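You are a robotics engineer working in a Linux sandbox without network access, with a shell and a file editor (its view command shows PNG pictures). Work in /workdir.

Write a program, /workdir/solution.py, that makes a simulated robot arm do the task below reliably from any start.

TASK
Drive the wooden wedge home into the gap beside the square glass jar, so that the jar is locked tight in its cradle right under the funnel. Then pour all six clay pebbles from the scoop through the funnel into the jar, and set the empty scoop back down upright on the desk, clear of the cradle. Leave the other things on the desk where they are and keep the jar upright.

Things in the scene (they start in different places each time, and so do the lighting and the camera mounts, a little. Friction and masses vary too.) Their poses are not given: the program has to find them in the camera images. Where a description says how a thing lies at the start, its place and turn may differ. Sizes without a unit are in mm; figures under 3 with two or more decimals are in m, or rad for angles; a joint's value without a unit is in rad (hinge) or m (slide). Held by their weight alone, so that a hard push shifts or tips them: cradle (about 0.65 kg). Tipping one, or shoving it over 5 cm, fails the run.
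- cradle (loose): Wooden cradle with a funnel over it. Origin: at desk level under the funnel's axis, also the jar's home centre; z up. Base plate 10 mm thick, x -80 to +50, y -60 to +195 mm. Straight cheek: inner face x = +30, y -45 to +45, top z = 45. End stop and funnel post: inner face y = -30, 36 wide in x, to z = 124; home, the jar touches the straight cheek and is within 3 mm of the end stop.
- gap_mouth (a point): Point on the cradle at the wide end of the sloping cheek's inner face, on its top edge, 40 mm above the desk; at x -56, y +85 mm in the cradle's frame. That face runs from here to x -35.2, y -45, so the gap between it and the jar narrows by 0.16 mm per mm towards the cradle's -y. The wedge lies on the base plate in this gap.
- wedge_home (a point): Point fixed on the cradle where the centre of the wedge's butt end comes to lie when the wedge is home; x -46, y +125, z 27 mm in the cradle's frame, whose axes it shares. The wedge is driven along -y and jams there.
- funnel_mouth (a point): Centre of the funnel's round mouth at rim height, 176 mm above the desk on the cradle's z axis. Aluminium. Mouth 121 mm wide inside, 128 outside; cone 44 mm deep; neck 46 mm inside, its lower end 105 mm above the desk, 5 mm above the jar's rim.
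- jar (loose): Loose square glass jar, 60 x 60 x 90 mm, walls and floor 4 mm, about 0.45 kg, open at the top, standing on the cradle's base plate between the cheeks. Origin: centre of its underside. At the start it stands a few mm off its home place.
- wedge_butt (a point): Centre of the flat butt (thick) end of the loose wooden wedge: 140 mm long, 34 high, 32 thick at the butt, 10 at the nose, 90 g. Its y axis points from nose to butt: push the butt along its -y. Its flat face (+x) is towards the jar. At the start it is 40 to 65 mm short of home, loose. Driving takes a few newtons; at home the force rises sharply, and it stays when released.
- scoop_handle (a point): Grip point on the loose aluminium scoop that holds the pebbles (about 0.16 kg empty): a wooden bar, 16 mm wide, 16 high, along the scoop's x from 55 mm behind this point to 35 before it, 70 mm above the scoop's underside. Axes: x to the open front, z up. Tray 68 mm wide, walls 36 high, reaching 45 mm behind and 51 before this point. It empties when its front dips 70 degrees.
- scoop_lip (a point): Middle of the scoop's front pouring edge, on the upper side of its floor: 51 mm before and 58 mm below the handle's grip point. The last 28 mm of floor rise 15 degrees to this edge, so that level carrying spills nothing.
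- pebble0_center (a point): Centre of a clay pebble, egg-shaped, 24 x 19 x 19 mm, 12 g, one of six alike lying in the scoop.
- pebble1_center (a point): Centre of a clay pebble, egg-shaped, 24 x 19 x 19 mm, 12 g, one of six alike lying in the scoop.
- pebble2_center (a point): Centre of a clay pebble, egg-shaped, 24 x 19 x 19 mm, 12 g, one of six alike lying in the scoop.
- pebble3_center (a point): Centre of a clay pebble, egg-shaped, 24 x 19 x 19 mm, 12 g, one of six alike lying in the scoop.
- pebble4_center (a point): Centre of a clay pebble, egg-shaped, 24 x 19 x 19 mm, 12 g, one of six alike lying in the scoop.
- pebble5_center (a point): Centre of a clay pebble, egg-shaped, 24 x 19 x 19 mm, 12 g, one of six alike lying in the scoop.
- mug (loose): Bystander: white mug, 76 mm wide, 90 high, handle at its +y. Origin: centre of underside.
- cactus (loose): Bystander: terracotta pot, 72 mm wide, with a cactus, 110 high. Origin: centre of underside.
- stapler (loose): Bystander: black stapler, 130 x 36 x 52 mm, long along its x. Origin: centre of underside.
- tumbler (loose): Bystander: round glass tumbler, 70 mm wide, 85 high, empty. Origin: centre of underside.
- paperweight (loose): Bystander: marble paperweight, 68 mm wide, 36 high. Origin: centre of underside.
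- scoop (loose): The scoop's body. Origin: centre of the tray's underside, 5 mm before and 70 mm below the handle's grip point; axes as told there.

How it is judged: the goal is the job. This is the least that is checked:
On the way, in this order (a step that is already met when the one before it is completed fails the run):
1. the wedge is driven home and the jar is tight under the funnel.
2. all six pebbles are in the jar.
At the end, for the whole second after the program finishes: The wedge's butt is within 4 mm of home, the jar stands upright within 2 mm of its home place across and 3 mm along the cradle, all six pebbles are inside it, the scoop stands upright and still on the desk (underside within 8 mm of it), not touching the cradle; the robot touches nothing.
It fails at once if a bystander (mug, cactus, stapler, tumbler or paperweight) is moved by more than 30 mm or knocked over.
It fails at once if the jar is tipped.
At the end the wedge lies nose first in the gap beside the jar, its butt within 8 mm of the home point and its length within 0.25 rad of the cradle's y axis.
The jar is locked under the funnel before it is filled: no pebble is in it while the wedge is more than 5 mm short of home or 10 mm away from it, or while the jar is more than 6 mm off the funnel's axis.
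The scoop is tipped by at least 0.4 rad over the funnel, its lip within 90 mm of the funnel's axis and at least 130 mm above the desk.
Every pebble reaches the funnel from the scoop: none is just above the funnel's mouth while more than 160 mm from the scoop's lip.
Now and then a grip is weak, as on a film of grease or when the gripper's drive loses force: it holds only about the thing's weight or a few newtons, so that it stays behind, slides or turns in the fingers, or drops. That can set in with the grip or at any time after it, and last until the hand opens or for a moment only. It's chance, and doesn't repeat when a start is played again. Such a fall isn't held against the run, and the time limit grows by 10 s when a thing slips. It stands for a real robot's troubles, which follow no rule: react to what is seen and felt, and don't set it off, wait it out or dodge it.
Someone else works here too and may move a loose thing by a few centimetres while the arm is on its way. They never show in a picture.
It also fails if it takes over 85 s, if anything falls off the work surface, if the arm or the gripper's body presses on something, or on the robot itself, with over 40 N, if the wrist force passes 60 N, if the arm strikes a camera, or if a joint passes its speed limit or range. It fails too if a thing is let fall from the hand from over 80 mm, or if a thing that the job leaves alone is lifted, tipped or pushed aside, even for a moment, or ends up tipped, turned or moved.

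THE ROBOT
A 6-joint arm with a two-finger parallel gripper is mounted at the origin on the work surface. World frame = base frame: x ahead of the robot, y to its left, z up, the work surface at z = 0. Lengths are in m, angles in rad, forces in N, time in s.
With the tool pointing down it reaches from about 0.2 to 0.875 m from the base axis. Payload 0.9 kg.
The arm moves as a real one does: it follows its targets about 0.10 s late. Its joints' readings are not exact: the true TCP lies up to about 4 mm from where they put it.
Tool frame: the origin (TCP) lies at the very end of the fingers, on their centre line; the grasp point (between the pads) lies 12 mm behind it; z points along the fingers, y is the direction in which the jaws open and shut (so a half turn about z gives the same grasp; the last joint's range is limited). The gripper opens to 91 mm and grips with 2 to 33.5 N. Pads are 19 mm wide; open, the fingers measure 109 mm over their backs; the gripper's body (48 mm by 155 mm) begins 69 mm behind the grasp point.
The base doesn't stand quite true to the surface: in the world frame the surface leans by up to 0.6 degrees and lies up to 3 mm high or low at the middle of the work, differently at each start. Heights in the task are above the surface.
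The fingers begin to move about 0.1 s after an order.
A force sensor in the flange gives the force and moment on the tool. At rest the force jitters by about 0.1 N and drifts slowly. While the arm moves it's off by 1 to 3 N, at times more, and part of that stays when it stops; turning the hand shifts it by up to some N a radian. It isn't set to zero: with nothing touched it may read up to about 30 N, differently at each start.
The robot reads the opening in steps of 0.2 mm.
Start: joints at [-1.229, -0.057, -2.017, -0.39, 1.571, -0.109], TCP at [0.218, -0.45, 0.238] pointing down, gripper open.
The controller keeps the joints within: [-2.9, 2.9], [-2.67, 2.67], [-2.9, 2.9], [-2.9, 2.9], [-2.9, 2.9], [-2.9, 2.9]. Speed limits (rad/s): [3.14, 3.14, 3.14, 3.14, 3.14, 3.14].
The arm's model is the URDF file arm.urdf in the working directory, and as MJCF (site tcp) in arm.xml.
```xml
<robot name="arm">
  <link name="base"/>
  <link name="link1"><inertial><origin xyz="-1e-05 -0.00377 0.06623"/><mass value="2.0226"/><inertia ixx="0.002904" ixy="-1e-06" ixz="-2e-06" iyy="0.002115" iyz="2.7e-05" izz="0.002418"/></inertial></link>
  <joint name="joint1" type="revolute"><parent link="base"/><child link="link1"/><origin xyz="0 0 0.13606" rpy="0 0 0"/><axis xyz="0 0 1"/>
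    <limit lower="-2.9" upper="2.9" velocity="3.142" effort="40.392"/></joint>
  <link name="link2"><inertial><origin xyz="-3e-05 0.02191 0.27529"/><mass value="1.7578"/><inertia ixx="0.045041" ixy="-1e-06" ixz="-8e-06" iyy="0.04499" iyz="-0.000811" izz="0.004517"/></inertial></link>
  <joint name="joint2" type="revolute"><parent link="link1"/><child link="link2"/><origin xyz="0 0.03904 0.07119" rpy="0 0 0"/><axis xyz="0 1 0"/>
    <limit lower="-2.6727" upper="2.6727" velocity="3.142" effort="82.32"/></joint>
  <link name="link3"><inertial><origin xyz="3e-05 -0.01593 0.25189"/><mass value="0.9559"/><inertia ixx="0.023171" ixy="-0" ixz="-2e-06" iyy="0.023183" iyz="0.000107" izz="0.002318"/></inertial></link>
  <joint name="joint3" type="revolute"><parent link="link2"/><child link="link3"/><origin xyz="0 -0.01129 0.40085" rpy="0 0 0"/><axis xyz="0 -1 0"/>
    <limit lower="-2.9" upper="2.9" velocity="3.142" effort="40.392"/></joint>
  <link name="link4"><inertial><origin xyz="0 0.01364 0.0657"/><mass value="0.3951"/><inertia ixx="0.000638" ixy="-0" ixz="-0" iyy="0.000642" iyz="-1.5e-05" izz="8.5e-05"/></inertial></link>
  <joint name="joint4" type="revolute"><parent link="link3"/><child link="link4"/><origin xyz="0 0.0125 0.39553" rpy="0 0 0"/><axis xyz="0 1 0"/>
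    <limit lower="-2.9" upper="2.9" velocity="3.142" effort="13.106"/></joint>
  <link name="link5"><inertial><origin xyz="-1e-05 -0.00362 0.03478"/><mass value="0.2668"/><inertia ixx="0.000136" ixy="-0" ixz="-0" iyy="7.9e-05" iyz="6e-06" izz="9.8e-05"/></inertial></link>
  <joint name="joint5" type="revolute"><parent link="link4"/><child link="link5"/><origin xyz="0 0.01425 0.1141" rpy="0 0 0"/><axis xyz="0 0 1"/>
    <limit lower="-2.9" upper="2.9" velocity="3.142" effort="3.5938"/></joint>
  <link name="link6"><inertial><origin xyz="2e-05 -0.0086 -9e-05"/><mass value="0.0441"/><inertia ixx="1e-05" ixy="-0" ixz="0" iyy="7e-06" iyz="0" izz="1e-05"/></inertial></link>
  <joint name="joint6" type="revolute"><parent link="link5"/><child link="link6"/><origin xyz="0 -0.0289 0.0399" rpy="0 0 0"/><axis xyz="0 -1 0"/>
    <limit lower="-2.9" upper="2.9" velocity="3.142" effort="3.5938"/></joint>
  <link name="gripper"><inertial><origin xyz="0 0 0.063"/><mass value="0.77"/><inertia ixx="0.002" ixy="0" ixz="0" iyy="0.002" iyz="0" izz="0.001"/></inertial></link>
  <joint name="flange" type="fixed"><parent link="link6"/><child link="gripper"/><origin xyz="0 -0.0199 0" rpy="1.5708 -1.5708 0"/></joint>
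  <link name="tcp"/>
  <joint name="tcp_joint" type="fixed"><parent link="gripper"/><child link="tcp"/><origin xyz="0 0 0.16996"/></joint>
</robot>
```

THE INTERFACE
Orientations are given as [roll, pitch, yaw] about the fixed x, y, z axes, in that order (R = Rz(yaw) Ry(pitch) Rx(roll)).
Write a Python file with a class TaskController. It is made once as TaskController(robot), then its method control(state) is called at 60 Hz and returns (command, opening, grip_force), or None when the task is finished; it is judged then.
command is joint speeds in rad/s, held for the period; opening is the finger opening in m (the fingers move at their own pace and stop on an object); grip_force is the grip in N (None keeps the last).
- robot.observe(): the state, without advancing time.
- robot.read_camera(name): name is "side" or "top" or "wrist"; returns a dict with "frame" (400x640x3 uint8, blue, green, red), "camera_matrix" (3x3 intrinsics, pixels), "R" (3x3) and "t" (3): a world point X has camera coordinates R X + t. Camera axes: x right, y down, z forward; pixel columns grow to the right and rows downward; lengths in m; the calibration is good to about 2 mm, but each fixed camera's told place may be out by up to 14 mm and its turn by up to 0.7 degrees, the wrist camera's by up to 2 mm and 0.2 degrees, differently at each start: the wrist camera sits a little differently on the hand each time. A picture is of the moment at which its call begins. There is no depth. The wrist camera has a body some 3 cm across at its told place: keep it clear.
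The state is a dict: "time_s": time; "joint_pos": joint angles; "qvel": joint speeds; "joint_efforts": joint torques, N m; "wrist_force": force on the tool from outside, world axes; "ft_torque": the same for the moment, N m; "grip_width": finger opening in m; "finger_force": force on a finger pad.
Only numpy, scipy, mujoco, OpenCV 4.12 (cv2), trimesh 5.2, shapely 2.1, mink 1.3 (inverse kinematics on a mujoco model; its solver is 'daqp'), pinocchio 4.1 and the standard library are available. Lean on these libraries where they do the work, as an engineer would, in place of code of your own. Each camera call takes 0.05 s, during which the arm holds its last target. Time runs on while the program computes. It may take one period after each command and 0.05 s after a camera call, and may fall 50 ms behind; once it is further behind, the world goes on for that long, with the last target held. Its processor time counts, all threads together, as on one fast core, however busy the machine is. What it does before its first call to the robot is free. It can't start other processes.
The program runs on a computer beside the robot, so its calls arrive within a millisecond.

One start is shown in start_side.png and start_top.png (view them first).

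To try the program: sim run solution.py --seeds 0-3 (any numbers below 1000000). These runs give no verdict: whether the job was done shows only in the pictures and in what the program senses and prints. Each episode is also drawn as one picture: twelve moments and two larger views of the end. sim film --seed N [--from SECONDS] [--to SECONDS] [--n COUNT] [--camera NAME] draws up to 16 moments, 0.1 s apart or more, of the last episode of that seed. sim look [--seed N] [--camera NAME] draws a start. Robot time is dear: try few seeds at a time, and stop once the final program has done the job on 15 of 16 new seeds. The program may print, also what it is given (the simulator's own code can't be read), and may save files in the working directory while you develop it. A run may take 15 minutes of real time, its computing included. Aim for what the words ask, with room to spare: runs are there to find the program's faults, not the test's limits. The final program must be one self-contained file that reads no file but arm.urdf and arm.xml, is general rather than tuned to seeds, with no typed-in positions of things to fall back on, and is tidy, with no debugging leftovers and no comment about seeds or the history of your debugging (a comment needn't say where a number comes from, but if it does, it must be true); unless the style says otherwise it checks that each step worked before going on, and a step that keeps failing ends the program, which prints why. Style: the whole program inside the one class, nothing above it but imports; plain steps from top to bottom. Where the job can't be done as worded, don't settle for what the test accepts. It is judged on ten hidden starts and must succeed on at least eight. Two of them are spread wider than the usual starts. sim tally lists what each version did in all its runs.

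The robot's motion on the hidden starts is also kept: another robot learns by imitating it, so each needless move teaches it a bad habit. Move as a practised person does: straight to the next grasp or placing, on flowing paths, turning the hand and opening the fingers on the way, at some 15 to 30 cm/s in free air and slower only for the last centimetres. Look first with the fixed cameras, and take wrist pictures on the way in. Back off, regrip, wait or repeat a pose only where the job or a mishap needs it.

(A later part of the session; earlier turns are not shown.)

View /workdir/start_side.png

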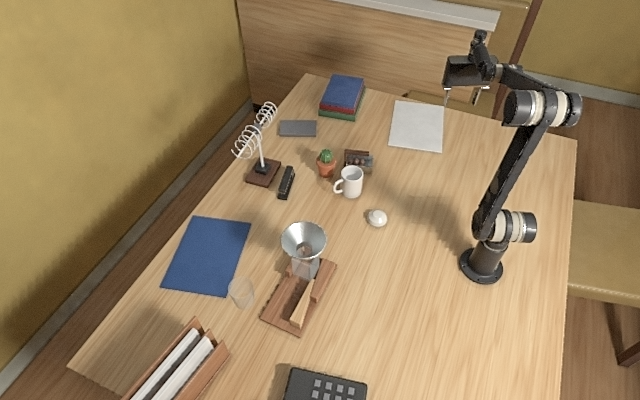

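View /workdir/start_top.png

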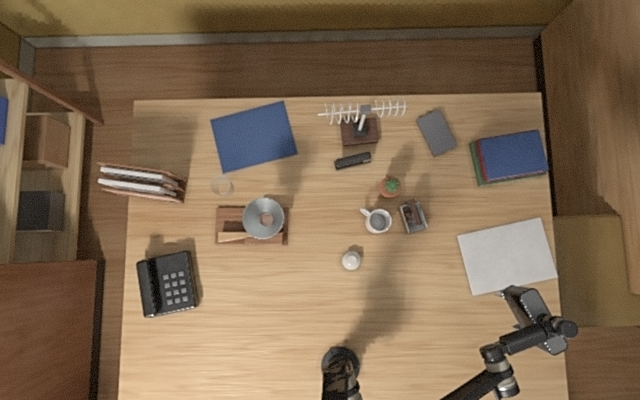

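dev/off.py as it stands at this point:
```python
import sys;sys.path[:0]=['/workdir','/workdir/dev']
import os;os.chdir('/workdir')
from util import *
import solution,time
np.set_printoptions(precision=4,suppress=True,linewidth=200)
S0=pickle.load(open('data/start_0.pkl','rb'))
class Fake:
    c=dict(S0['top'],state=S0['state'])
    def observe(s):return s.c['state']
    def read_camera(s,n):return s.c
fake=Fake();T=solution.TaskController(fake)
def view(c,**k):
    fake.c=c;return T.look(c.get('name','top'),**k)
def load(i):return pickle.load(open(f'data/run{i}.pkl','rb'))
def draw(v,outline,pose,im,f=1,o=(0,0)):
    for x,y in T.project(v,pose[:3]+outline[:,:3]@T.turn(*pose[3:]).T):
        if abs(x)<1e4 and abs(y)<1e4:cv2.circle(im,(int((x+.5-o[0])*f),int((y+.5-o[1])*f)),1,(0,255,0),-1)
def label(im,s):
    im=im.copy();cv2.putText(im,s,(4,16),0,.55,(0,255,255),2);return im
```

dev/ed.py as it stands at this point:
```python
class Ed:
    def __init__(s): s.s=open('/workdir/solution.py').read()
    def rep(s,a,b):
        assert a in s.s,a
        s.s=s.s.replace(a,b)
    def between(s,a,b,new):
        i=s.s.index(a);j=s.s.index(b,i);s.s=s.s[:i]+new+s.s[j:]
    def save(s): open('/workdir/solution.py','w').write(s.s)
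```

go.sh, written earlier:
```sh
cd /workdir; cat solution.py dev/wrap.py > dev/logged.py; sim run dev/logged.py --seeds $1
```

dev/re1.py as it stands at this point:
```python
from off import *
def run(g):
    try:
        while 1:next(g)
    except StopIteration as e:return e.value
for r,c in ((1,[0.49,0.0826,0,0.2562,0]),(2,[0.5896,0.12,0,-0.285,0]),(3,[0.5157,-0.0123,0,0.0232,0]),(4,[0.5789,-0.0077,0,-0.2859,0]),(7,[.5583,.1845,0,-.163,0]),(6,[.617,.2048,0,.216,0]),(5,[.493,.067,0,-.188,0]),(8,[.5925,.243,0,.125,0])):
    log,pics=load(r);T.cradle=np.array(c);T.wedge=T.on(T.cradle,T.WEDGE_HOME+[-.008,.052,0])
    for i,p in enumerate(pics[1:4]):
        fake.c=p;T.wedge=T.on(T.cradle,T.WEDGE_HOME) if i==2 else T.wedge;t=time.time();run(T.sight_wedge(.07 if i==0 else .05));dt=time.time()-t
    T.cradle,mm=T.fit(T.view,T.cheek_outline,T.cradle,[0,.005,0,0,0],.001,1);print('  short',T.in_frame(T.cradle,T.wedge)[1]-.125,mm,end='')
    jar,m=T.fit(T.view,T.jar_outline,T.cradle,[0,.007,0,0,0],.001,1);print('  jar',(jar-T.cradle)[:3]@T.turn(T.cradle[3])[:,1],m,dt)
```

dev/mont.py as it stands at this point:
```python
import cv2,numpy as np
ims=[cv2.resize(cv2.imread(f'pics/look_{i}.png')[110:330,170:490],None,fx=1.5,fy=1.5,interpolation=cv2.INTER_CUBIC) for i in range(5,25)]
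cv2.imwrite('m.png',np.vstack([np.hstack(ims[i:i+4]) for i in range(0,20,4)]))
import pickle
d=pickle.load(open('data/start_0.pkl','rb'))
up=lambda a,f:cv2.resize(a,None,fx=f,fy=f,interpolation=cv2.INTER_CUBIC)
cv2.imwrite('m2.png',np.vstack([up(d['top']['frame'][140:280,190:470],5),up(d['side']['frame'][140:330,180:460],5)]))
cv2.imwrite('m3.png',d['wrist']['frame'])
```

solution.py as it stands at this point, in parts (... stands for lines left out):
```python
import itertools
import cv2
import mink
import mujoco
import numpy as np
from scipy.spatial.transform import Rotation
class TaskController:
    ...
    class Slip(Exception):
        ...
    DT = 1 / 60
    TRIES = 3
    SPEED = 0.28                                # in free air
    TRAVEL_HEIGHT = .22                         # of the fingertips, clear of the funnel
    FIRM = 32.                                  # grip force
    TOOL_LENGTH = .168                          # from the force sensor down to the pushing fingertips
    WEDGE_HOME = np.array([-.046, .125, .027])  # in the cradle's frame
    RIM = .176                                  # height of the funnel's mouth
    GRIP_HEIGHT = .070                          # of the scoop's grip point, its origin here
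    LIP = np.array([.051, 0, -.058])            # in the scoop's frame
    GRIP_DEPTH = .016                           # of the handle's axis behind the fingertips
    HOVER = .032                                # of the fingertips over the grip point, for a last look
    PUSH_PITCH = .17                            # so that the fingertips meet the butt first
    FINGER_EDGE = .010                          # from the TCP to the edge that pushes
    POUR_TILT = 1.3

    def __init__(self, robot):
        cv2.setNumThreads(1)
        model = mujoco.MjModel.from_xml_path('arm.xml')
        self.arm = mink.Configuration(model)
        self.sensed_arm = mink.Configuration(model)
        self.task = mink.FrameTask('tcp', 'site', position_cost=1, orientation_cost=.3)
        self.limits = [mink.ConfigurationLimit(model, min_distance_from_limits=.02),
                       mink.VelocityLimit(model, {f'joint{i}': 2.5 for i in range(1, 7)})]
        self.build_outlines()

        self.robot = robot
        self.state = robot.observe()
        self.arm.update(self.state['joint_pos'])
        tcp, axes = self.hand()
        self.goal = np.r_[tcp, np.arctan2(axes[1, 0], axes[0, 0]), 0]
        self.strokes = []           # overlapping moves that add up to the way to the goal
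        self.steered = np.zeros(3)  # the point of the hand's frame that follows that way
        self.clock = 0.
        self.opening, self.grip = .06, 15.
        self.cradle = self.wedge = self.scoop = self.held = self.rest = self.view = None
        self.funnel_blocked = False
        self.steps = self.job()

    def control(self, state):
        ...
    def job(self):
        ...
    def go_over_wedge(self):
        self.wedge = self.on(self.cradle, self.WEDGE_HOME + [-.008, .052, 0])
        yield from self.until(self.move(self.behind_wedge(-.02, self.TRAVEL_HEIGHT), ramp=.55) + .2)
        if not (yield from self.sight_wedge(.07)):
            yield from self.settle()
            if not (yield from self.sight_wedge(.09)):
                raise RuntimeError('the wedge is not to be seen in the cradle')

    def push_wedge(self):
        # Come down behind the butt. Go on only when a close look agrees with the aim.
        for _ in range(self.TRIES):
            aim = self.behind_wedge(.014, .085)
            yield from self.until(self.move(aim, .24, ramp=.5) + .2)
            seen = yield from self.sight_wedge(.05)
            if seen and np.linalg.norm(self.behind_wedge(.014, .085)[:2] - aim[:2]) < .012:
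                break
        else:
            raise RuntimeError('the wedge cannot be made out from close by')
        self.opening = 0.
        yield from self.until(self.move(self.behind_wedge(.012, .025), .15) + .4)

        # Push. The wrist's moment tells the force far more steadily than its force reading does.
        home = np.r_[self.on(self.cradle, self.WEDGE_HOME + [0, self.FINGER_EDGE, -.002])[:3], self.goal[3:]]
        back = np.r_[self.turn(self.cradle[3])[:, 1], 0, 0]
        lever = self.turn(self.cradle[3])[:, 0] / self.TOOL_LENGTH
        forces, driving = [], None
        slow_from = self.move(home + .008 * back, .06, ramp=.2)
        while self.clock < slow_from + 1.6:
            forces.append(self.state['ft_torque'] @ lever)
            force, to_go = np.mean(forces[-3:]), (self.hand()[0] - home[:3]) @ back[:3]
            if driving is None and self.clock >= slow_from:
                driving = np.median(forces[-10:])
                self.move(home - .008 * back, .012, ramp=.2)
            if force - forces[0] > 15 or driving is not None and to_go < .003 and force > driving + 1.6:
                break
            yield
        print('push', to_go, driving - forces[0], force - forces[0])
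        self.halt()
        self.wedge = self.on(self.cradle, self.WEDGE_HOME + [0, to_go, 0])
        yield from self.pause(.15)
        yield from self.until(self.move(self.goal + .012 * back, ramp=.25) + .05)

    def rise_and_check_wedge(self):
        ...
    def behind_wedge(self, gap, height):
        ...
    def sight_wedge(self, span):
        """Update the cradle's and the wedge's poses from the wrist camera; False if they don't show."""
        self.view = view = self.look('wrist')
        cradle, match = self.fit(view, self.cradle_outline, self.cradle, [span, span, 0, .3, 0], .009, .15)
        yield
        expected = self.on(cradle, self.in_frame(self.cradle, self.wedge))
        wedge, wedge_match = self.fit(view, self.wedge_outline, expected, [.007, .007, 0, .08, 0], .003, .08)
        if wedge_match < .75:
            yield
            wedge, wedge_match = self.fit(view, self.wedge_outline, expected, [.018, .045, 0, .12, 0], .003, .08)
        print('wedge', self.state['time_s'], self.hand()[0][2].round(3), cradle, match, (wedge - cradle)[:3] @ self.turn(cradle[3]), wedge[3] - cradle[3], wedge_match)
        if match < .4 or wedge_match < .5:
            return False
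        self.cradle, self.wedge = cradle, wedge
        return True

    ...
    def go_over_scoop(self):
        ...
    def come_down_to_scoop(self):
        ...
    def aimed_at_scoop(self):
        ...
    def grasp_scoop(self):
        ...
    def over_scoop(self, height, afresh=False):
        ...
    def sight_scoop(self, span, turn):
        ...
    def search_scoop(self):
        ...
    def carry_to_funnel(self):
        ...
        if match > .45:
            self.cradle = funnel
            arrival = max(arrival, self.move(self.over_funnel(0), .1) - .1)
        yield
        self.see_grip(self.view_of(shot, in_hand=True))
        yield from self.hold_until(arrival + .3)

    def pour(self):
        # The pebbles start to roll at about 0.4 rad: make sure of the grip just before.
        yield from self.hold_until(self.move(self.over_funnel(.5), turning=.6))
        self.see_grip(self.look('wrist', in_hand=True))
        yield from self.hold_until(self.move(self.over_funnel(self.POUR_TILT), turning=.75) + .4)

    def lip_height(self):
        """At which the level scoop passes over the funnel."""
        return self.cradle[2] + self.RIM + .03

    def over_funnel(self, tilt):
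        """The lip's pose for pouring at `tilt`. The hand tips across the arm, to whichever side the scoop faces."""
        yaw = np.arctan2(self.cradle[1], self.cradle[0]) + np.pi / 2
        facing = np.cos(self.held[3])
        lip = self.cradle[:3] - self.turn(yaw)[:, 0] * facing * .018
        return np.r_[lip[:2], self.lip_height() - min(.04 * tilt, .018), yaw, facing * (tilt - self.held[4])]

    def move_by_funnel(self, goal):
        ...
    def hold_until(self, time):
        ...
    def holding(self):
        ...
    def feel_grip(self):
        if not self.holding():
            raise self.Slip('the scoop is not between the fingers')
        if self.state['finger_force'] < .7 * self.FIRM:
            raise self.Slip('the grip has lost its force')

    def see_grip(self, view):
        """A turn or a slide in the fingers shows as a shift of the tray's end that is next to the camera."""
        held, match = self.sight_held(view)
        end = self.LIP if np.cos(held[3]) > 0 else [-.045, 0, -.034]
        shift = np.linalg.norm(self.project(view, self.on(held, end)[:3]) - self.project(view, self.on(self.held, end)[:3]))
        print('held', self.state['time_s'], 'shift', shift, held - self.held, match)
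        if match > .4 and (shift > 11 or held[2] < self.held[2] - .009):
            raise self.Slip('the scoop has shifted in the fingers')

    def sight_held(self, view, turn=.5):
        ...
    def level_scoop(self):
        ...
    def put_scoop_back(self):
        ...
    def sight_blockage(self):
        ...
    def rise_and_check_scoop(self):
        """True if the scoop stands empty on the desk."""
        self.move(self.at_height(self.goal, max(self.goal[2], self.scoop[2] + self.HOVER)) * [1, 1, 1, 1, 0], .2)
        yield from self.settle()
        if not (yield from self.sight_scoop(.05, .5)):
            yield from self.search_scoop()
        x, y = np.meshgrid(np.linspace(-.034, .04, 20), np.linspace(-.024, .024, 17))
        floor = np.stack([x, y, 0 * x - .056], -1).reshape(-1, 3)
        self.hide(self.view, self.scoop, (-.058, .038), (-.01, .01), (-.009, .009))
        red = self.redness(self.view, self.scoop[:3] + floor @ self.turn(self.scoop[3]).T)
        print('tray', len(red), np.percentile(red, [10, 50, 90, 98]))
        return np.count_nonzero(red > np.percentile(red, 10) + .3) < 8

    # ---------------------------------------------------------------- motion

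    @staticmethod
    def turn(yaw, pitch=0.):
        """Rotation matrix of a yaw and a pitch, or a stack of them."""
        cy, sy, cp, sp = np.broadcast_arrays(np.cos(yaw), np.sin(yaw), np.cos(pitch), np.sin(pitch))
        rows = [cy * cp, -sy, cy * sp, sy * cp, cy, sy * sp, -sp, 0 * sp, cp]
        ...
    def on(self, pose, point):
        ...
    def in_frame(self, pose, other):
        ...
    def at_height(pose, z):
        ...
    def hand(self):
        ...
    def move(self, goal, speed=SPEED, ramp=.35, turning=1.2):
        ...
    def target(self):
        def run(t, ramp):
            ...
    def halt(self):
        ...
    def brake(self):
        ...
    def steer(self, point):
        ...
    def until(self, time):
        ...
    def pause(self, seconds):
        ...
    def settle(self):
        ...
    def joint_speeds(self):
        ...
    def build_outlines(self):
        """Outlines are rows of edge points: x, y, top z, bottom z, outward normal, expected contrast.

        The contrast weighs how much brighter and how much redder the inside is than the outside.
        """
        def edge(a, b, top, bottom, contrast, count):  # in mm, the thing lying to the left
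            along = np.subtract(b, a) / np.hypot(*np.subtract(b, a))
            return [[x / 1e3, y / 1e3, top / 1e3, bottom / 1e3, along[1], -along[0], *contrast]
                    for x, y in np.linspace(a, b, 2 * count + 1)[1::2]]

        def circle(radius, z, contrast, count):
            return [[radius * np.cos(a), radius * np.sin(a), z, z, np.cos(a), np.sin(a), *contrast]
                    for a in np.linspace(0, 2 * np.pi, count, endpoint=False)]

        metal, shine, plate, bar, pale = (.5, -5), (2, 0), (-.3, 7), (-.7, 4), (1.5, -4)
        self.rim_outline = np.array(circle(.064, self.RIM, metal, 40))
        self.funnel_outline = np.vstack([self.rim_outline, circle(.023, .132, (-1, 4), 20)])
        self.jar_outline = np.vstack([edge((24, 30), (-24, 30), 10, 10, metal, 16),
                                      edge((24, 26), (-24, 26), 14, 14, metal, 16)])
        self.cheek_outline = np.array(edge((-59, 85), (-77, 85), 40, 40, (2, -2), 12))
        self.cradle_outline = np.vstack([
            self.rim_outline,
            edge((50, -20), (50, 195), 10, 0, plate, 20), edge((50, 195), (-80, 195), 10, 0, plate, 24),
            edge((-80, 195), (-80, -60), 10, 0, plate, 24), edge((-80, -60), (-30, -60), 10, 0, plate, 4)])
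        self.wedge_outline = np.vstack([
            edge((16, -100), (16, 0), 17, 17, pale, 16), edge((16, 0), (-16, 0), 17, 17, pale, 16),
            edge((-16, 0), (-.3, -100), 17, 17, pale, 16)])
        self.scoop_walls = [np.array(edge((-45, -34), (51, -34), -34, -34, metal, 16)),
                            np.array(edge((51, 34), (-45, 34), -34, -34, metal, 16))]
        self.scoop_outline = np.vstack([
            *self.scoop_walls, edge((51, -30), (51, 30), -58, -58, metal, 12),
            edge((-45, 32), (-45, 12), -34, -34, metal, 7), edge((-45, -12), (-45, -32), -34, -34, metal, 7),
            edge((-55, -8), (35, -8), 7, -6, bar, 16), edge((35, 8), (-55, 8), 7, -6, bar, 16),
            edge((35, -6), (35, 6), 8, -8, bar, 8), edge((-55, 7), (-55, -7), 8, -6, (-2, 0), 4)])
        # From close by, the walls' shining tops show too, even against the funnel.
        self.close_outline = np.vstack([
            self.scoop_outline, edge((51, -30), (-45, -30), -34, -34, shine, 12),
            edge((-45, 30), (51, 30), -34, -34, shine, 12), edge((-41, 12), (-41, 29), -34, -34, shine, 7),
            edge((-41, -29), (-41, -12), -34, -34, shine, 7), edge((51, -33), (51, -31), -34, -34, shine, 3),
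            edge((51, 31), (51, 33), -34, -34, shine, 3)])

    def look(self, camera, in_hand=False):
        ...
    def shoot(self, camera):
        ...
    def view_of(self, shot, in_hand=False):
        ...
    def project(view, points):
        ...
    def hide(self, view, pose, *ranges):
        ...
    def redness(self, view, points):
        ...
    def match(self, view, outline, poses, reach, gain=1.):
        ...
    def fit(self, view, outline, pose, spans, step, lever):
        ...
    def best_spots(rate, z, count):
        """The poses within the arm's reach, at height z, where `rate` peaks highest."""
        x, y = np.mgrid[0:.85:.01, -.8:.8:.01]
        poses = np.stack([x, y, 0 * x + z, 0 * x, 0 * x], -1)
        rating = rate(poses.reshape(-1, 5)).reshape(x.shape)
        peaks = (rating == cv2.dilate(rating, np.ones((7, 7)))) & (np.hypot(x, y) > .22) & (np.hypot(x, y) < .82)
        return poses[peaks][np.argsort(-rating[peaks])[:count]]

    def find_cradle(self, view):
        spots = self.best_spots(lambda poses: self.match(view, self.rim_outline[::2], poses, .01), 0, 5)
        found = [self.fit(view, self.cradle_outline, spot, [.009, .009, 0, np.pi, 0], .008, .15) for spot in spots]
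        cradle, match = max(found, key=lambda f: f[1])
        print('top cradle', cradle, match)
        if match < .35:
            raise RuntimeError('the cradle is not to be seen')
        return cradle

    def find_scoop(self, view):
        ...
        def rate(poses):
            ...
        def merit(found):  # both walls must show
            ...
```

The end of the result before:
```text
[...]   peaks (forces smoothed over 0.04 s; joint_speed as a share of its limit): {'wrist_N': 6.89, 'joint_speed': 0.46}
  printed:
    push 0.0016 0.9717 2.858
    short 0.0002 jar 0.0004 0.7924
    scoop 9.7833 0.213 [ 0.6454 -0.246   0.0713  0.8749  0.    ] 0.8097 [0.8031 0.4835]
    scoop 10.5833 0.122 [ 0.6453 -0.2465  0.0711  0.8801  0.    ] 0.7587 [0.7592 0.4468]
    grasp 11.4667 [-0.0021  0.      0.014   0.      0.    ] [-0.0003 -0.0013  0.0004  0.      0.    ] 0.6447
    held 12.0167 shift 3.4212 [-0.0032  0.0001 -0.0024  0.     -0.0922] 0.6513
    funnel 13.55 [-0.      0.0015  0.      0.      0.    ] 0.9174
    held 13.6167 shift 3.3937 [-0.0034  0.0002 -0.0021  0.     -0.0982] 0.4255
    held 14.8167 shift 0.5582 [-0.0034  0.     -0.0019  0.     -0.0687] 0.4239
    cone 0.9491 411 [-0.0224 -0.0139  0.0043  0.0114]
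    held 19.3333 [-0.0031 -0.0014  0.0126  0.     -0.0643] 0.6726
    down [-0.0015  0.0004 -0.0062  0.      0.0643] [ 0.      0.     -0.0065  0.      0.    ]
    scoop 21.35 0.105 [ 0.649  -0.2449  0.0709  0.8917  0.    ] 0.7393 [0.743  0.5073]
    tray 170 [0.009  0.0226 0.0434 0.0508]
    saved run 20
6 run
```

```bash
cd /workdir/dev; cat > re2.py <<'E'
from off import *
def run(g):
    try:
        while 1:next(g)
    except StopIteration as e:return e.value
log,pics=load(15);T.cradle=T.find_cradle(view(pics[0]));T.wedge=T.on(T.cradle,T.WEDGE_HOME+[-.008,.052,0]);ims=[]
for i,p in enumerate(pics[1:4]):
    fake.c=p;run(T.sight_wedge(.07 if i==0 else .05));im=p['frame'].copy();draw(T.view,T.cradle_outline,T.cradle,im);ims.append(im)
for r,t in ((16,15.15),(17,15.8),(20,14.8)):
    log,pics=load(r);p=min(pics,key=lambda p:abs(p['state']['time_s']-t));ims.append(p['frame']);print(np.arccos(-fk(p['state']['joint_pos'])[1][2,2]))
cv2.imwrite('m.png',grid(ims,3))
E
python re2.py
```

View /workdir/m.png

```text
top cradle [0.63   0.1225 0.     0.1185 0.    ] 0.6586058480398995
wedge 3.2667 0.223 [0.6206 0.1209 0.     0.1727 0.    ] 0.43906382771281455 [-0.0567  0.1809  0.027 ] -0.00012959999999997973 0.8824148178100586
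wedge 4.1333 0.121 [0.6629 0.1251 0.     0.1618 0.    ] 0.4202327841804141 [-0.0469  0.2097  0.027 ] -0.017695199999999967 0.5625879336626102
wedge 4.6833 0.088 [0.6583 0.124  0.     0.1567 0.    ] 0.3374565783001128 [-0.0412  0.2157  0.027 ] -0.001716000000000023 0.661343002319336
0.33501633978510925
0.33575548996909826
0.3330199417918451
```

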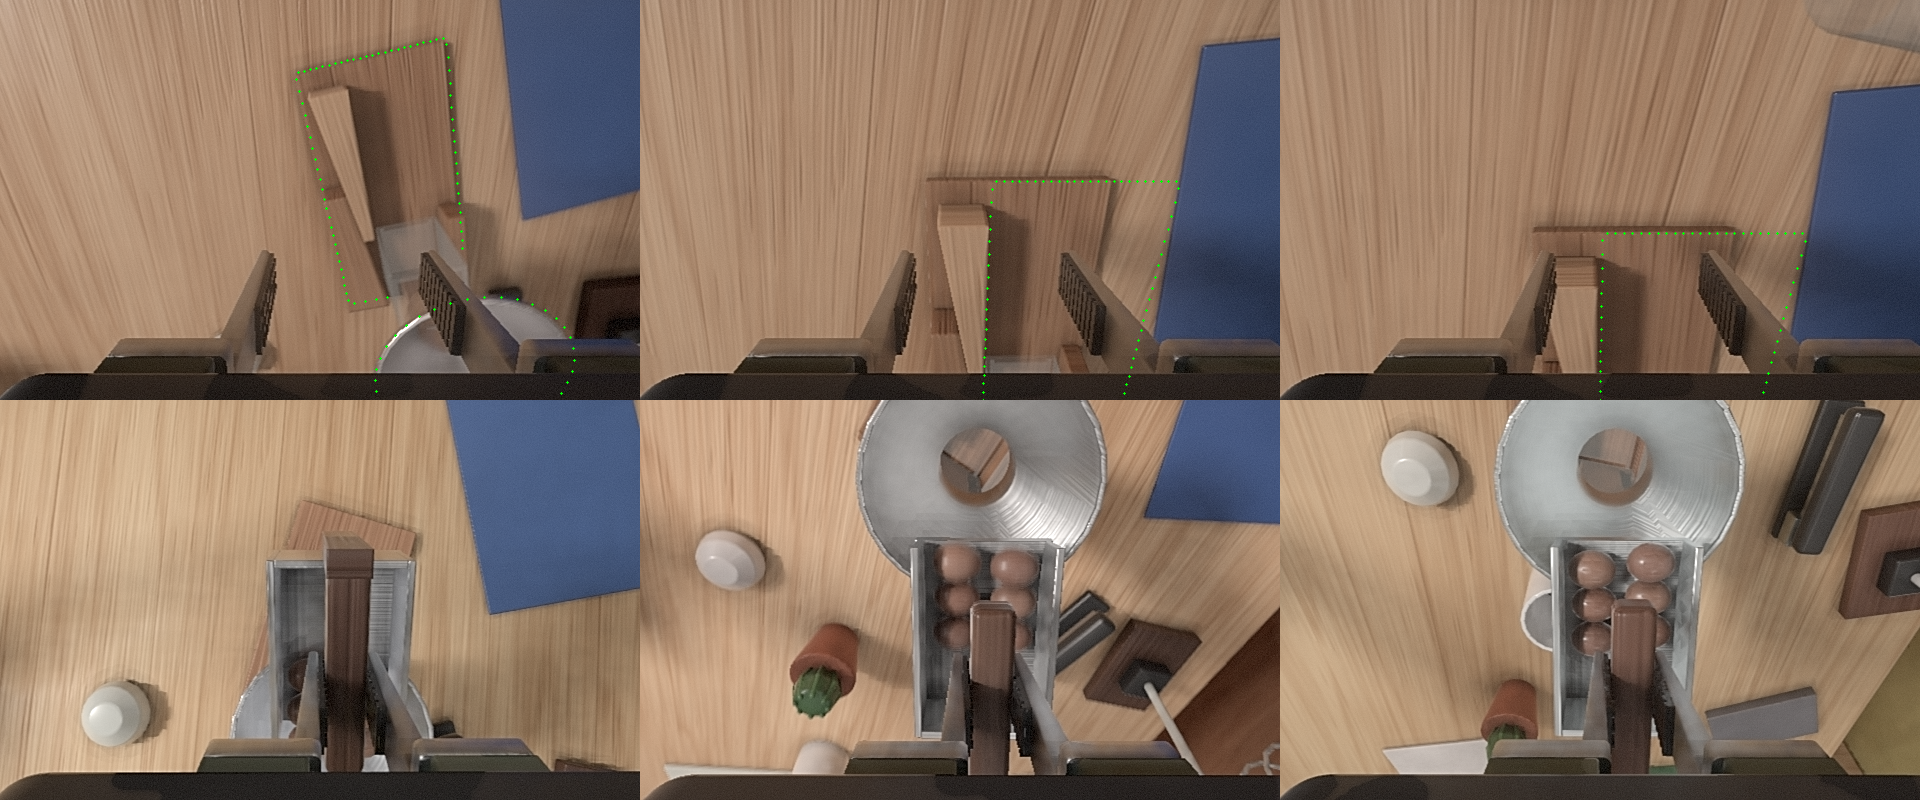

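```bash
cd /workdir/dev; python - <<'E'
from ed import *
e=Ed()
e.between("        cradle, match = self.fit(view, self.cradle_outline, self.cradle, [span","        wedge, wedge_match",'''        in_cradle = self.in_frame(self.cradle, self.wedge)
        cradle, match = self.fit(view, self.with_wedge(in_cradle), self.cradle, [span, span, 0, .3, 0], .008, .15)
        yield
        expected = self.on(cradle, in_cradle)
''')
e.rep('''    def find_cradle(''','''    def with_wedge(self, butt):
        """The cradle's outline, together with the long edges of a wedge whose butt lies at `butt`."""
        sides = self.wedge_outline[np.abs(self.wedge_outline[:, 4]) > .5]
        return np.vstack([self.cradle_outline, sides + np.r_[butt, butt[2], 0, 0, 0, 0]])

    def find_cradle(''')
e.rep("        found = [self.fit(view, self.cradle_outline, spot,","        outline = self.with_wedge(self.WEDGE_LOOSE)\n        found = [self.fit(view, outline, spot,")
e.rep("self.WEDGE_HOME + [-.008, .052, 0]","self.WEDGE_LOOSE")
e.rep("    RIM =","    WEDGE_LOOSE = WEDGE_HOME + [-.009, .052, 0]  # midway through its starting range\n    RIM =")
e.rep("(-.3, 7)","(-1, 7)")
e.between("    def pour(self):","    def lip_height",'''    def pour(self):
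        # Make sure of the grip just before the pebbles start to roll.
        tipped = self.move(self.over_funnel(self.POUR_TILT), turning=.6)
        yield from self.hold_until(self.clock + .35)
        self.see_grip(self.look('wrist', in_hand=True))
        yield from self.hold_until(tipped + .3)
        view = self.look('wrist', in_hand=True)
        self.see_grip(view)
        if self.pebbles_in_tray(view, self.held) or self.poured_before:
            yield from self.hold_until(self.move(self.over_funnel(self.EMPTYING_TILT), turning=.7) + .6)
        self.poured_before = True

''')
e.rep("    POUR_TILT = 1.3\n","    POUR_TILT = .85                             # by which the pebbles have usually rolled out\n    EMPTYING_TILT = 1.3                         # for any that have not\n")
e.rep("self.funnel_blocked = False","self.poured_before = self.funnel_blocked = False")
e.between("        print('held', self.state['time_s'], 'shift'","            raise self.Slip",'''        _, unmoved = self.fit(view, self.close_outline, self.held, [.003, .001, .003, 0, .09], .0014, .06)
        print('held', self.state['time_s'], 'shift', shift, held - self.held, match, unmoved)
        if shift > 10 and match > unmoved + .04:
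''')
e.between("        x, y = np.meshgrid(np.linspace(-.034","    # ---------------------------------------------------------------- motion",'''        return not self.pebbles_in_tray(self.view, self.scoop)

    def pebbles_in_tray(self, view, scoop):
        x, y = np.meshgrid(np.linspace(-.034, .04, 20), np.linspace(-.024, .024, 17))
        floor = np.stack([x, y, 0 * x - .056], -1).reshape(-1, 3)
        self.hide(view, scoop, (-.06, .041), (-.011, .011), (-.009, .009))
        red = self.redness(view, scoop[:3] + floor @ self.turn(*scoop[3:]).T)
        print('tray', len(red), np.percentile(red, [5, 50, 90, 98]))
        return np.count_nonzero(red > np.percentile(red, 5) + .22) > 5

''')
e.save()
s=open('re1.py').read().replace("(8,[.5925,.243,0,.125,0]))","(15,[0.63,0.1225,0,0.1185,0]))").replace("T.WEDGE_HOME+[-.008,.052,0]","T.WEDGE_LOOSE").replace("pics[1:4]","pics[1:4 if r!=15 else 3]")
open('re1.py','w').write(s)
E
python re1.py | cut -c1-140; cat > t6.py <<'E'
from off import *
import io,contextlib
R=[]
for i in range(5,85):
    v=view(dict(S0['top'],frame=cv2.imread(f'pics/look_{i}.png'),state=S0['state']))
    b=io.StringIO()
    with contextlib.redirect_stdout(b): c=T.find_cradle(v);s=T.find_scoop(v)
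    R.append([*c[[0,1,3]],float(b.getvalue().split('\n')[0].split()[-1]),*s[:2],T.match(v,T.scoop_outline,s[None],.005,2)[0]])
R=np.array(R);print(R.min(0),R.max(0),np.hypot(*(R[:,:2]-R[:,4:6]).T).min(),sep='\n')
E
python t6.py
```

```text
wedge 2.7833 0.222 [0.5027 0.0632 0.     0.2672 0.    ] 0.7315120525188274 [-0.0557  0.177   0.027 ] 0.022267200000000043 0.9634176890055338
wedge 3.65 0.119 [0.5042 0.0642 0.     0.2742 0.    ] 0.7121213718696877 [-0.0549  0.1717  0.027 ] 0.009379200000000087 0.8992251345985814
wedge 7.3333 0.135 [0.5019 0.067  0.     0.2738 0.    ] 0.7288716195643633 [-0.0454  0.1214  0.027 ] -0.00030000000000002247 0.7716334799061
  short 0.0003519999999999912 0.974694013595581  jar 0.00038400000000001714 0.752325649919181 0.03844189643859863
wedge 3.25 0.224 [ 0.5989  0.1178  0.     -0.2411  0.    ] 0.7035786083766392 [-0.0558  0.1777  0.027 ] -0.0005375999999999159 0.98648516337
wedge 4.1167 0.123 [ 0.5983  0.1176  0.     -0.2488  0.    ] 0.7416766661184806 [-0.0561  0.177   0.027 ] 0.005443199999999981 0.97237396240
wedge 8.3 0.132 [ 0.5954  0.118   0.     -0.2647  0.    ] 0.6616536776224773 [-0.0472  0.1213  0.027 ] 0.016310400000000058 0.89101982116699
  short 0.0012800000000000311 0.9795622825622559  jar 0.001079999999999977 0.8335703611373901 0.02934432029724121
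wedge 2.5917 0.223 [ 0.5131 -0.0031  0.      0.0491  0.    ] 0.6718927530141977 [-0.0552  0.1721  0.027 ] 0.01121040000000001 0.997223615646
wedge 3.475 0.119 [ 0.5144 -0.003   0.      0.0528  0.    ] 0.8160169036300094 [-0.0557  0.1736  0.027 ] 0.0071279999999999955 0.99256446144
wedge 7.025 0.133 [ 0.512  -0.004   0.      0.0437  0.    ] 0.8035650959721319 [-0.0465  0.1254  0.027 ] 0.0033239999999999936 0.90018595819
  short -0.00023327999999997462 0.967789888381958  jar 0.0005599999999999968 0.8784283955891927 0.03552532196044922
wedge 2.8333 0.224 [ 0.5695 -0.0085  0.     -0.2452  0.    ] 0.8015464451002038 [-0.0561  0.1807  0.027 ] 0.005219999999999975 0.99203840891
wedge 3.7 0.124 [ 0.5689 -0.0098  0.     -0.2497  0.    ] 0.8032270714088723 [-0.0562  0.181   0.027 ] 0.004749599999999993 0.99084611372514
wedge 7.5833 0.136 [ 0.5668 -0.0089  0.     -0.2649  0.    ] 0.7345618583537915 [-0.0467  0.122   0.027 ] 0.011620799999999987 0.89246161087
  short 0.00021599999999993846 0.9821918805440267  jar 0.0010799999999999684 0.8593756556510925 0.03635573387145996
wedge 3.5 0.224 [ 0.5604  0.1881  0.     -0.132   0.    ] 0.8040357317243304 [-0.0566  0.1902  0.027 ] 0.004039199999999965 0.97204271952311
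wedge 4.3833 0.123 [ 0.56    0.1866  0.     -0.1325  0.    ] 0.7575020966706453 [-0.0564  0.189   0.027 ] 0.001704000000000011 0.94359016418
wedge 8.3333 0.134 [ 0.5584  0.1852  0.     -0.1294  0.    ] 0.7023556585665103 [-0.0466  0.1249  0.027 ] 0.003410400000000008 0.90368386973
  short -0.0003333120000000578 0.8175628980000814  jar 0.00029600000000000476 0.7891756488430884 0.03316020965576172
wedge 3.4667 0.223 [0.6267 0.2084 0.     0.2617 0.    ] 0.6634160128506748 [-0.0551  0.1777  0.027 ] -0.008416800000000002 0.99070938428243
wedge 4.3333 0.123 [0.6262 0.2045 0.     0.2482 0.    ] 0.6776603062947592 [-0.0555  0.1779  0.027 ] 0.0027623999999999427 0.955781300862630
wedge 8.2 0.136 [0.6266 0.1998 0.     0.2466 0.    ] 0.7163674743087204 [-0.0467  0.1221  0.027 ] 0.009482399999999946 0.924307284147843
  short 0.0017399680000000362 0.9979314009348551  jar 0.0019199999999999656 0.8388180732727051 0.035477638244628906
wedge 3.0 0.223 [ 0.4903  0.0558  0.     -0.1672  0.    ] 0.5645238216792312 [-0.0567  0.19    0.027 ] 0.005267999999999967 0.99404684702555
wedge 3.85 0.128 [ 0.4918  0.066   0.     -0.1662  0.    ] 0.6563169426388211 [-0.056   0.1789  0.027 ] 0.005915999999999977 0.9871285480001
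wedge 7.9833 0.136 [ 0.4913  0.0709  0.     -0.1533  0.    ] 0.6196075457113761 [-0.0447  0.1211  0.027 ] -0.015139199999999992 0.9614695673
  short 0.00032448000000001587 0.9218741257985433  jar -0.00029599999999999017 0.8434890508651733 0.03332352638244629
wedge 3.2667 0.223 [0.6199 0.1211 0.     0.1745 0.    ] 0.556750341292915 [-0.0553  0.1768  0.027 ] -0.005306399999999989 0.8640313148498535
wedge 4.1333 0.121 [0.619  0.1182 0.     0.1676 0.    ] 0.6772223225346319 [-0.0556  0.1795  0.027 ] -0.0016608000000000178 0.87695248921712
  short 0.061897344000000076 0.0  jar -0.009351999999999958 0.0 0.02942061424255371
[ 0.4552 -0.053  -0.3331  0.6659  0.4005 -0.4228  0.5241]
[ 0.6686  0.2551  0.2778  0.9068  0.68   -0.0129  0.9368]
0.16097168116591778
```

```bash
cd /workdir/dev; python - <<'E'
from ed import *
e=Ed()
e.rep("            self.rim_outline,\n","            self.rim_outline, self.cheek_outline,\n")
e.rep("edge((50, 195), (-80, 195), 10, 0, plate, 24)","edge((50, 195), (-80, 195), 10, 0, (-.3, 8), 24)")
e.between("        while self.clock < slow_from + 1.6:","        print('push'",'''        while self.clock < slow_from + 1.9:
            forces.append(self.state['ft_torque'] @ lever - idle)
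            force, to_go = np.mean(forces[-3:]), (self.hand()[0] - home[:3]) @ back[:3]
            if jammed is None and self.clock >= slow_from:
                jammed = min(np.median(forces[-10:]), 1.4) + 1.5
                self.move(home - .012 * back, .012, ramp=.2)
            if force > 15 or jammed and force > jammed and to_go < .0025:
                break
            yield
''')
e.rep("        forces, driving = [], None\n","        idle, forces, jammed = self.state['ft_torque'] @ lever, [], None\n")
e.rep("print('push', to_go, driving - forces[0], force - forces[0])","print('push', to_go, jammed - 1.5, force, forces[1:8:3])")
e.save()
E
python re1.py | grep -A1 -E "wedge 3.0|short" | cut -c1-120 | tail -12; cd ..; sh dev/go.sh 9,14-18 | grep -vE "  top |  wedge |  scoop "
```

```text
--
  short -0.00038483200000004325 0.8160382906595866  jar 0.0003599999999999983 0.7888015624015562 0.03478741645812988
wedge 3.4667 0.223 [0.6274 0.208  0.     0.2652 0.    ] 0.6855334297555392 [-0.055   0.1786  0.027 ] -0.0139896000000000
--
  short 0.0016284800000000432 0.9980084101359049  jar 0.0013839999999999695 0.841357946395874 0.03624248504638672
wedge 3.0 0.223 [ 0.4934  0.071   0.     -0.1539  0.    ] 0.5271465454101563 [-0.055   0.1751  0.027 ] -0.00693359999999
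wedge 3.85 0.128 [ 0.492   0.0659  0.     -0.1613  0.    ] 0.6762418583926992 [-0.0553  0.1792  0.027 ] -4.5600000000006
--
  short 0.0004954880000000716 0.9532876014709473  jar -7.999999999997717e-05 0.843176543712616 0.033383846282958984
wedge 3.2667 0.223 [0.6202 0.1205 0.     0.176  0.    ] 0.55135402206547 [-0.0551  0.1776  0.027 ] -0.005594400000000027
--
  short 0.062092031999999936 0.0  jar -0.009351999999999965 0.0 0.030290603637695312
seed 9: ran (23.6 s, 0.15 s of it while the program computed)
  peaks (forces smoothed over 0.04 s; joint_speed as a share of its limit): {'wrist_N': 5.77, 'joint_speed': 0.37}
  printed:
    push -0.0004 0.2963 1.9669 [np.float64(0.04171864733017738), np.float64(0.022574087654116504), np.float64(0.008738180380343796)]
    short 0.0008 jar 0.0014 0.7117
    grasp 12.0667 [-0.0017  0.      0.0128  3.1416  0.    ] [ 0.0002 -0.0021  0.0017  0.      0.    ] 0.6081
    held 12.6167 shift 1.3251 [ 0.0017 -0.0001 -0.0042  0.     -0.0865] 0.6426 0.6408
    funnel 14.45 [-0.0005  0.0017 -0.0014  0.      0.    ] 0.8271
    held 14.5167 shift 1.8581 [-0.0015  0.0006 -0.0036  0.      0.0516] 0.5475 0.5477
    held 15.35 shift 0.667 [ 0.0015 -0.0004  0.0005  0.     -0.0474] 0.6045 0.6144
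    held 16.7667 shift 2.9997 [-0.0019 -0.0005 -0.0105  0.     -0.0415] 0.5347 0.515
    tray 51 [0.1359 0.1682 0.2337 0.2572]
    cone 0.6681 181 [0.0878 0.0969 0.1195 0.1347]
    held 20.2 [ 0.0009 -0.002   0.0095  3.1416 -0.1658] 0.6167
    down [ 0.0081 -0.0033 -0.0092  0.     -0.1658] [ 0.      0.     -0.0076  0.      0.    ]
    tray 132 [0.0814 0.091  0.1002 0.1103]
    saved run 24
seed 14: ran (22.3 s, 0.17 s of it while the program computed)
  peaks (forces smoothed over 0.04 s; joint_speed as a share of its limit): {'wrist_N': 9.39, 'joint_speed': 0.35}
  printed:
    push 0.0015 0.5126 2.5117 [np.float64(-0.014068323986719922), np.float64(0.027112490169150294), np.float64(0.06275370883038417)]
    short 0.0009 jar 0.0004 0.756
    grasp 11.7667 [0.0026 0.     0.0132 0.     0.    ] [ 0.0003 -0.0004  0.0018  0.      0.    ] 0.5604
    held 12.3167 shift 1.379 [-0.0019 -0.0008 -0.0035  0.     -0.0318] 0.6034 0.6034
    funnel 13.9833 [ 0.0015  0.0016 -0.0018  0.      0.    ] 0.8559
    held 14.05 shift 0.4429 [-0.0039  0.     -0.0027  0.     -0.076 ] 0.4472 0.4316
    held 14.7667 shift 12.8506 [-0.0039  0.0001 -0.0053  0.     -0.1997] 0.4502 0.4483
    held 16.1833 shift 8.4042 [-0.0047 -0.0002 -0.0046  0.     -0.1694] 0.5335 0.5287
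    tray 106 [0.0021 0.0101 0.0225 0.028 ]
    cone 0.91 376 [-0.0377 -0.0221 -0.0027  0.0084]
    held 18.95 [ 0.0013 -0.0015  0.0121  0.     -0.0741] 0.6247
    down [ 0.0018 -0.0054 -0.0067  0.      0.0741] [ 0.      0.     -0.0068  0.      0.    ]
    tray 155 [0.0038 0.0216 0.039  0.06  ]
    saved run 22
seed 15: ran (22.96 s, 0.12 s of it while the program computed)
  peaks (forces smoothed over 0.04 s; joint_speed as a share of its limit): {'wrist_N': 6.38, 'joint_speed': 0.34}
  printed:
    push -0.0001 0.1506 1.6759 [np.float64(-0.01708065368895384), np.float64(0.00013032055490258543), np.float64(0.04845250591505823)]
    short 0.0006 jar -0.0004 0.5817
    grasp 11.9417 [0.0023 0.     0.0143 3.1416 0.    ] [0.0004 0.0007 0.0025 0.     0.    ] 0.6647
    held 12.4917 shift 0.4323 [-0.001   0.      0.0006  0.      0.0431] 0.6732 0.6704
    funnel 14.225 [ 0.002   0.0024 -0.0015  0.      0.    ] 0.8819
    held 14.2917 shift 0.5815 [-0.0011  0.      0.0011  0.      0.0489] 0.6165 0.618
    held 15.125 shift 0.6635 [-0.0012 -0.0001  0.0007  0.      0.052 ] 0.6208 0.6201
    held 16.5417 shift 4.3146 [-0.0017 -0.0004 -0.0067  0.     -0.0433] 0.6191 0.6212
    tray 75 [0.0911 0.1307 0.1881 0.2089]
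    cone 0.8786 347 [0.0509 0.0592 0.0707 0.1   ]
    held 19.875 [ 0.0022  0.0014  0.0183  3.1416 -0.0292] 0.7363
    down [ 0.0013 -0.0006 -0.0036  0.     -0.0292] [0.     0.     0.0002 0.     0.    ]
    tray 140 [0.0507 0.0631 0.093  0.1363]
    saved run 23
seed 16: ran (21.42 s, 0.14 s of it while the program computed)
  peaks (forces smoothed over 0.04 s; joint_speed as a share of its limit): {'wrist_N': 6.53, 'joint_speed': 0.41}
  printed:
    push 0.0025 0.9349 4.155 [np.float64(0.0725726260608941), np.float64(-0.047245150047389495), np.float64(0.04469921297330226)]
    short 0.0011 jar -0.0023 0.7507
    grasp 10.975 [-0.0025  0.      0.0131  0.      0.    ] [-0.0002 -0.0003  0.0008  0.      0.    ] 0.6534
    held 11.525 shift 0.7311 [-0.0004  0.     -0.0007  0.     -0.0129] 0.661 0.6613
    funnel 13.075 [0.0009 0.0039 0.003  0.     0.    ] 0.8721
    held 13.1417 shift 2.3594 [-0.0006  0.0004 -0.0018  0.     -0.0286] 0.4901 0.4905
    held 13.8583 shift 12.1518 [-0.0001  0.0004 -0.0015  0.     -0.1189] 0.4744 0.4749
    held 15.275 shift 9.1783 [-0.0003  0.0001 -0.0016  0.     -0.0935] 0.5601 0.5471
    tray 111 [0.0262 0.0357 0.045  0.0508]
    cone 0.8793 415 [0.0221 0.031  0.0494 0.0578]
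    held 18.0583 [-0.0033  0.0001  0.0116  0.     -0.0595] 0.6776
    down [-0.0001 -0.0001 -0.006   0.      0.0595] [ 0.      0.     -0.0074  0.      0.    ]
    tray 156 [0.028  0.0557 0.0808 0.1083]
    saved run 21
seed 17: ran (20.56 s, 0.12 s of it while the program computed)
  peaks (forces smoothed over 0.04 s; joint_speed as a share of its limit): {'wrist_N': 9.75, 'joint_speed': 0.35}
  printed:
    push 0.0007 0.9824 2.5764 [np.float64(0.10558629055697111), np.float64(0.05894657198169462), np.float64(0.13567836017295254)]
    short 0.0004 jar -0.0004 0.773
    grasp 10.6417 [0.0013 0.     0.0133 0.     0.    ] [-0.0006  0.     -0.001   0.      0.    ] 0.6722
    held 11.1917 shift 2.4512 [-0.004   0.     -0.0013  0.     -0.0999] 0.678 0.68
    funnel 12.525 [0.0011 0.0017 0.0013 0.     0.    ] 0.9634
    held 12.5917 shift 0.3362 [-0.0023  0.0001 -0.0015  0.     -0.0453] 0.5465 0.5481
    held 13.3083 shift 4.749 [-0.0039  0.0002 -0.0016  0.     -0.1226] 0.5406 0.5371
    held 14.725 shift 4.7262 [-0.0016  0.     -0.0015  0.     -0.075 ] 0.5822 0.5854
    tray 110 [-0.0455 -0.018  -0.0073 -0.0054]
    cone 0.9366 392 [-0.0523 -0.0436 -0.0166 -0.0105]
    held 17.1917 [-0.0011  0.      0.0109  0.     -0.0818] 0.7751
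    down [-0.0017 -0.0033 -0.0064  0.      0.0818] [ 0.      0.     -0.0074  0.      0.    ]
    tray 149 [-0.0293 -0.0101  0.0021  0.0097]
    saved run 25
seed 18: ran (23.47 s, 0.15 s of it while the program computed)
  peaks (forces smoothed over 0.04 s; joint_speed as a share of its limit): {'wrist_N': 9.06, 'joint_speed': 0.34}
  printed:
    push 0.0024 0.3171 2.8109 [np.float64(0.025105286454978226), np.float64(-0.0069872685752812025), np.float64(0.0744255448042701)]
    short 0.0009 jar -0.001 0.8101
    grasp 11.9667 [-0.0001  0.      0.0132  3.1416  0.    ] [ 0.0003 -0.0011  0.003   0.      0.    ] 0.6126
    held 12.5167 shift 2.4974 [ 0.0018  0.001   0.0019  0.     -0.0573] 0.6117 0.6399
    funnel 14.3833 [0.001  0.004  0.0018 0.     0.    ] 0.8626
    held 14.45 shift 1.4019 [-0.0016 -0.0005 -0.0012  0.      0.0551] 0.4266 0.4563
    held 15.2833 shift 0.5594 [-0.0024 -0.0003 -0.0059  0.      0.0451] 0.5967 0.5739
    held 16.7 shift 4.8797 [-0.0059 -0.001  -0.0113  0.      0.0772] 0.6195 0.6366
    tray 62 [-0.006   0.0244  0.1016  0.1201]
    cone 0.911 368 [-0.0228 -0.017   0.0032  0.0086]
    held 20.2 [ 0.0002 -0.0006  0.0152  3.1416 -0.0797] 0.6915
    down [ 0.0036  0.0028 -0.0075  0.     -0.0797] [ 0.      0.     -0.0044  0.      0.    ]
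    tray 120 [-0.0023  0.0058  0.011   0.0182]
    saved run 26
6 run
```

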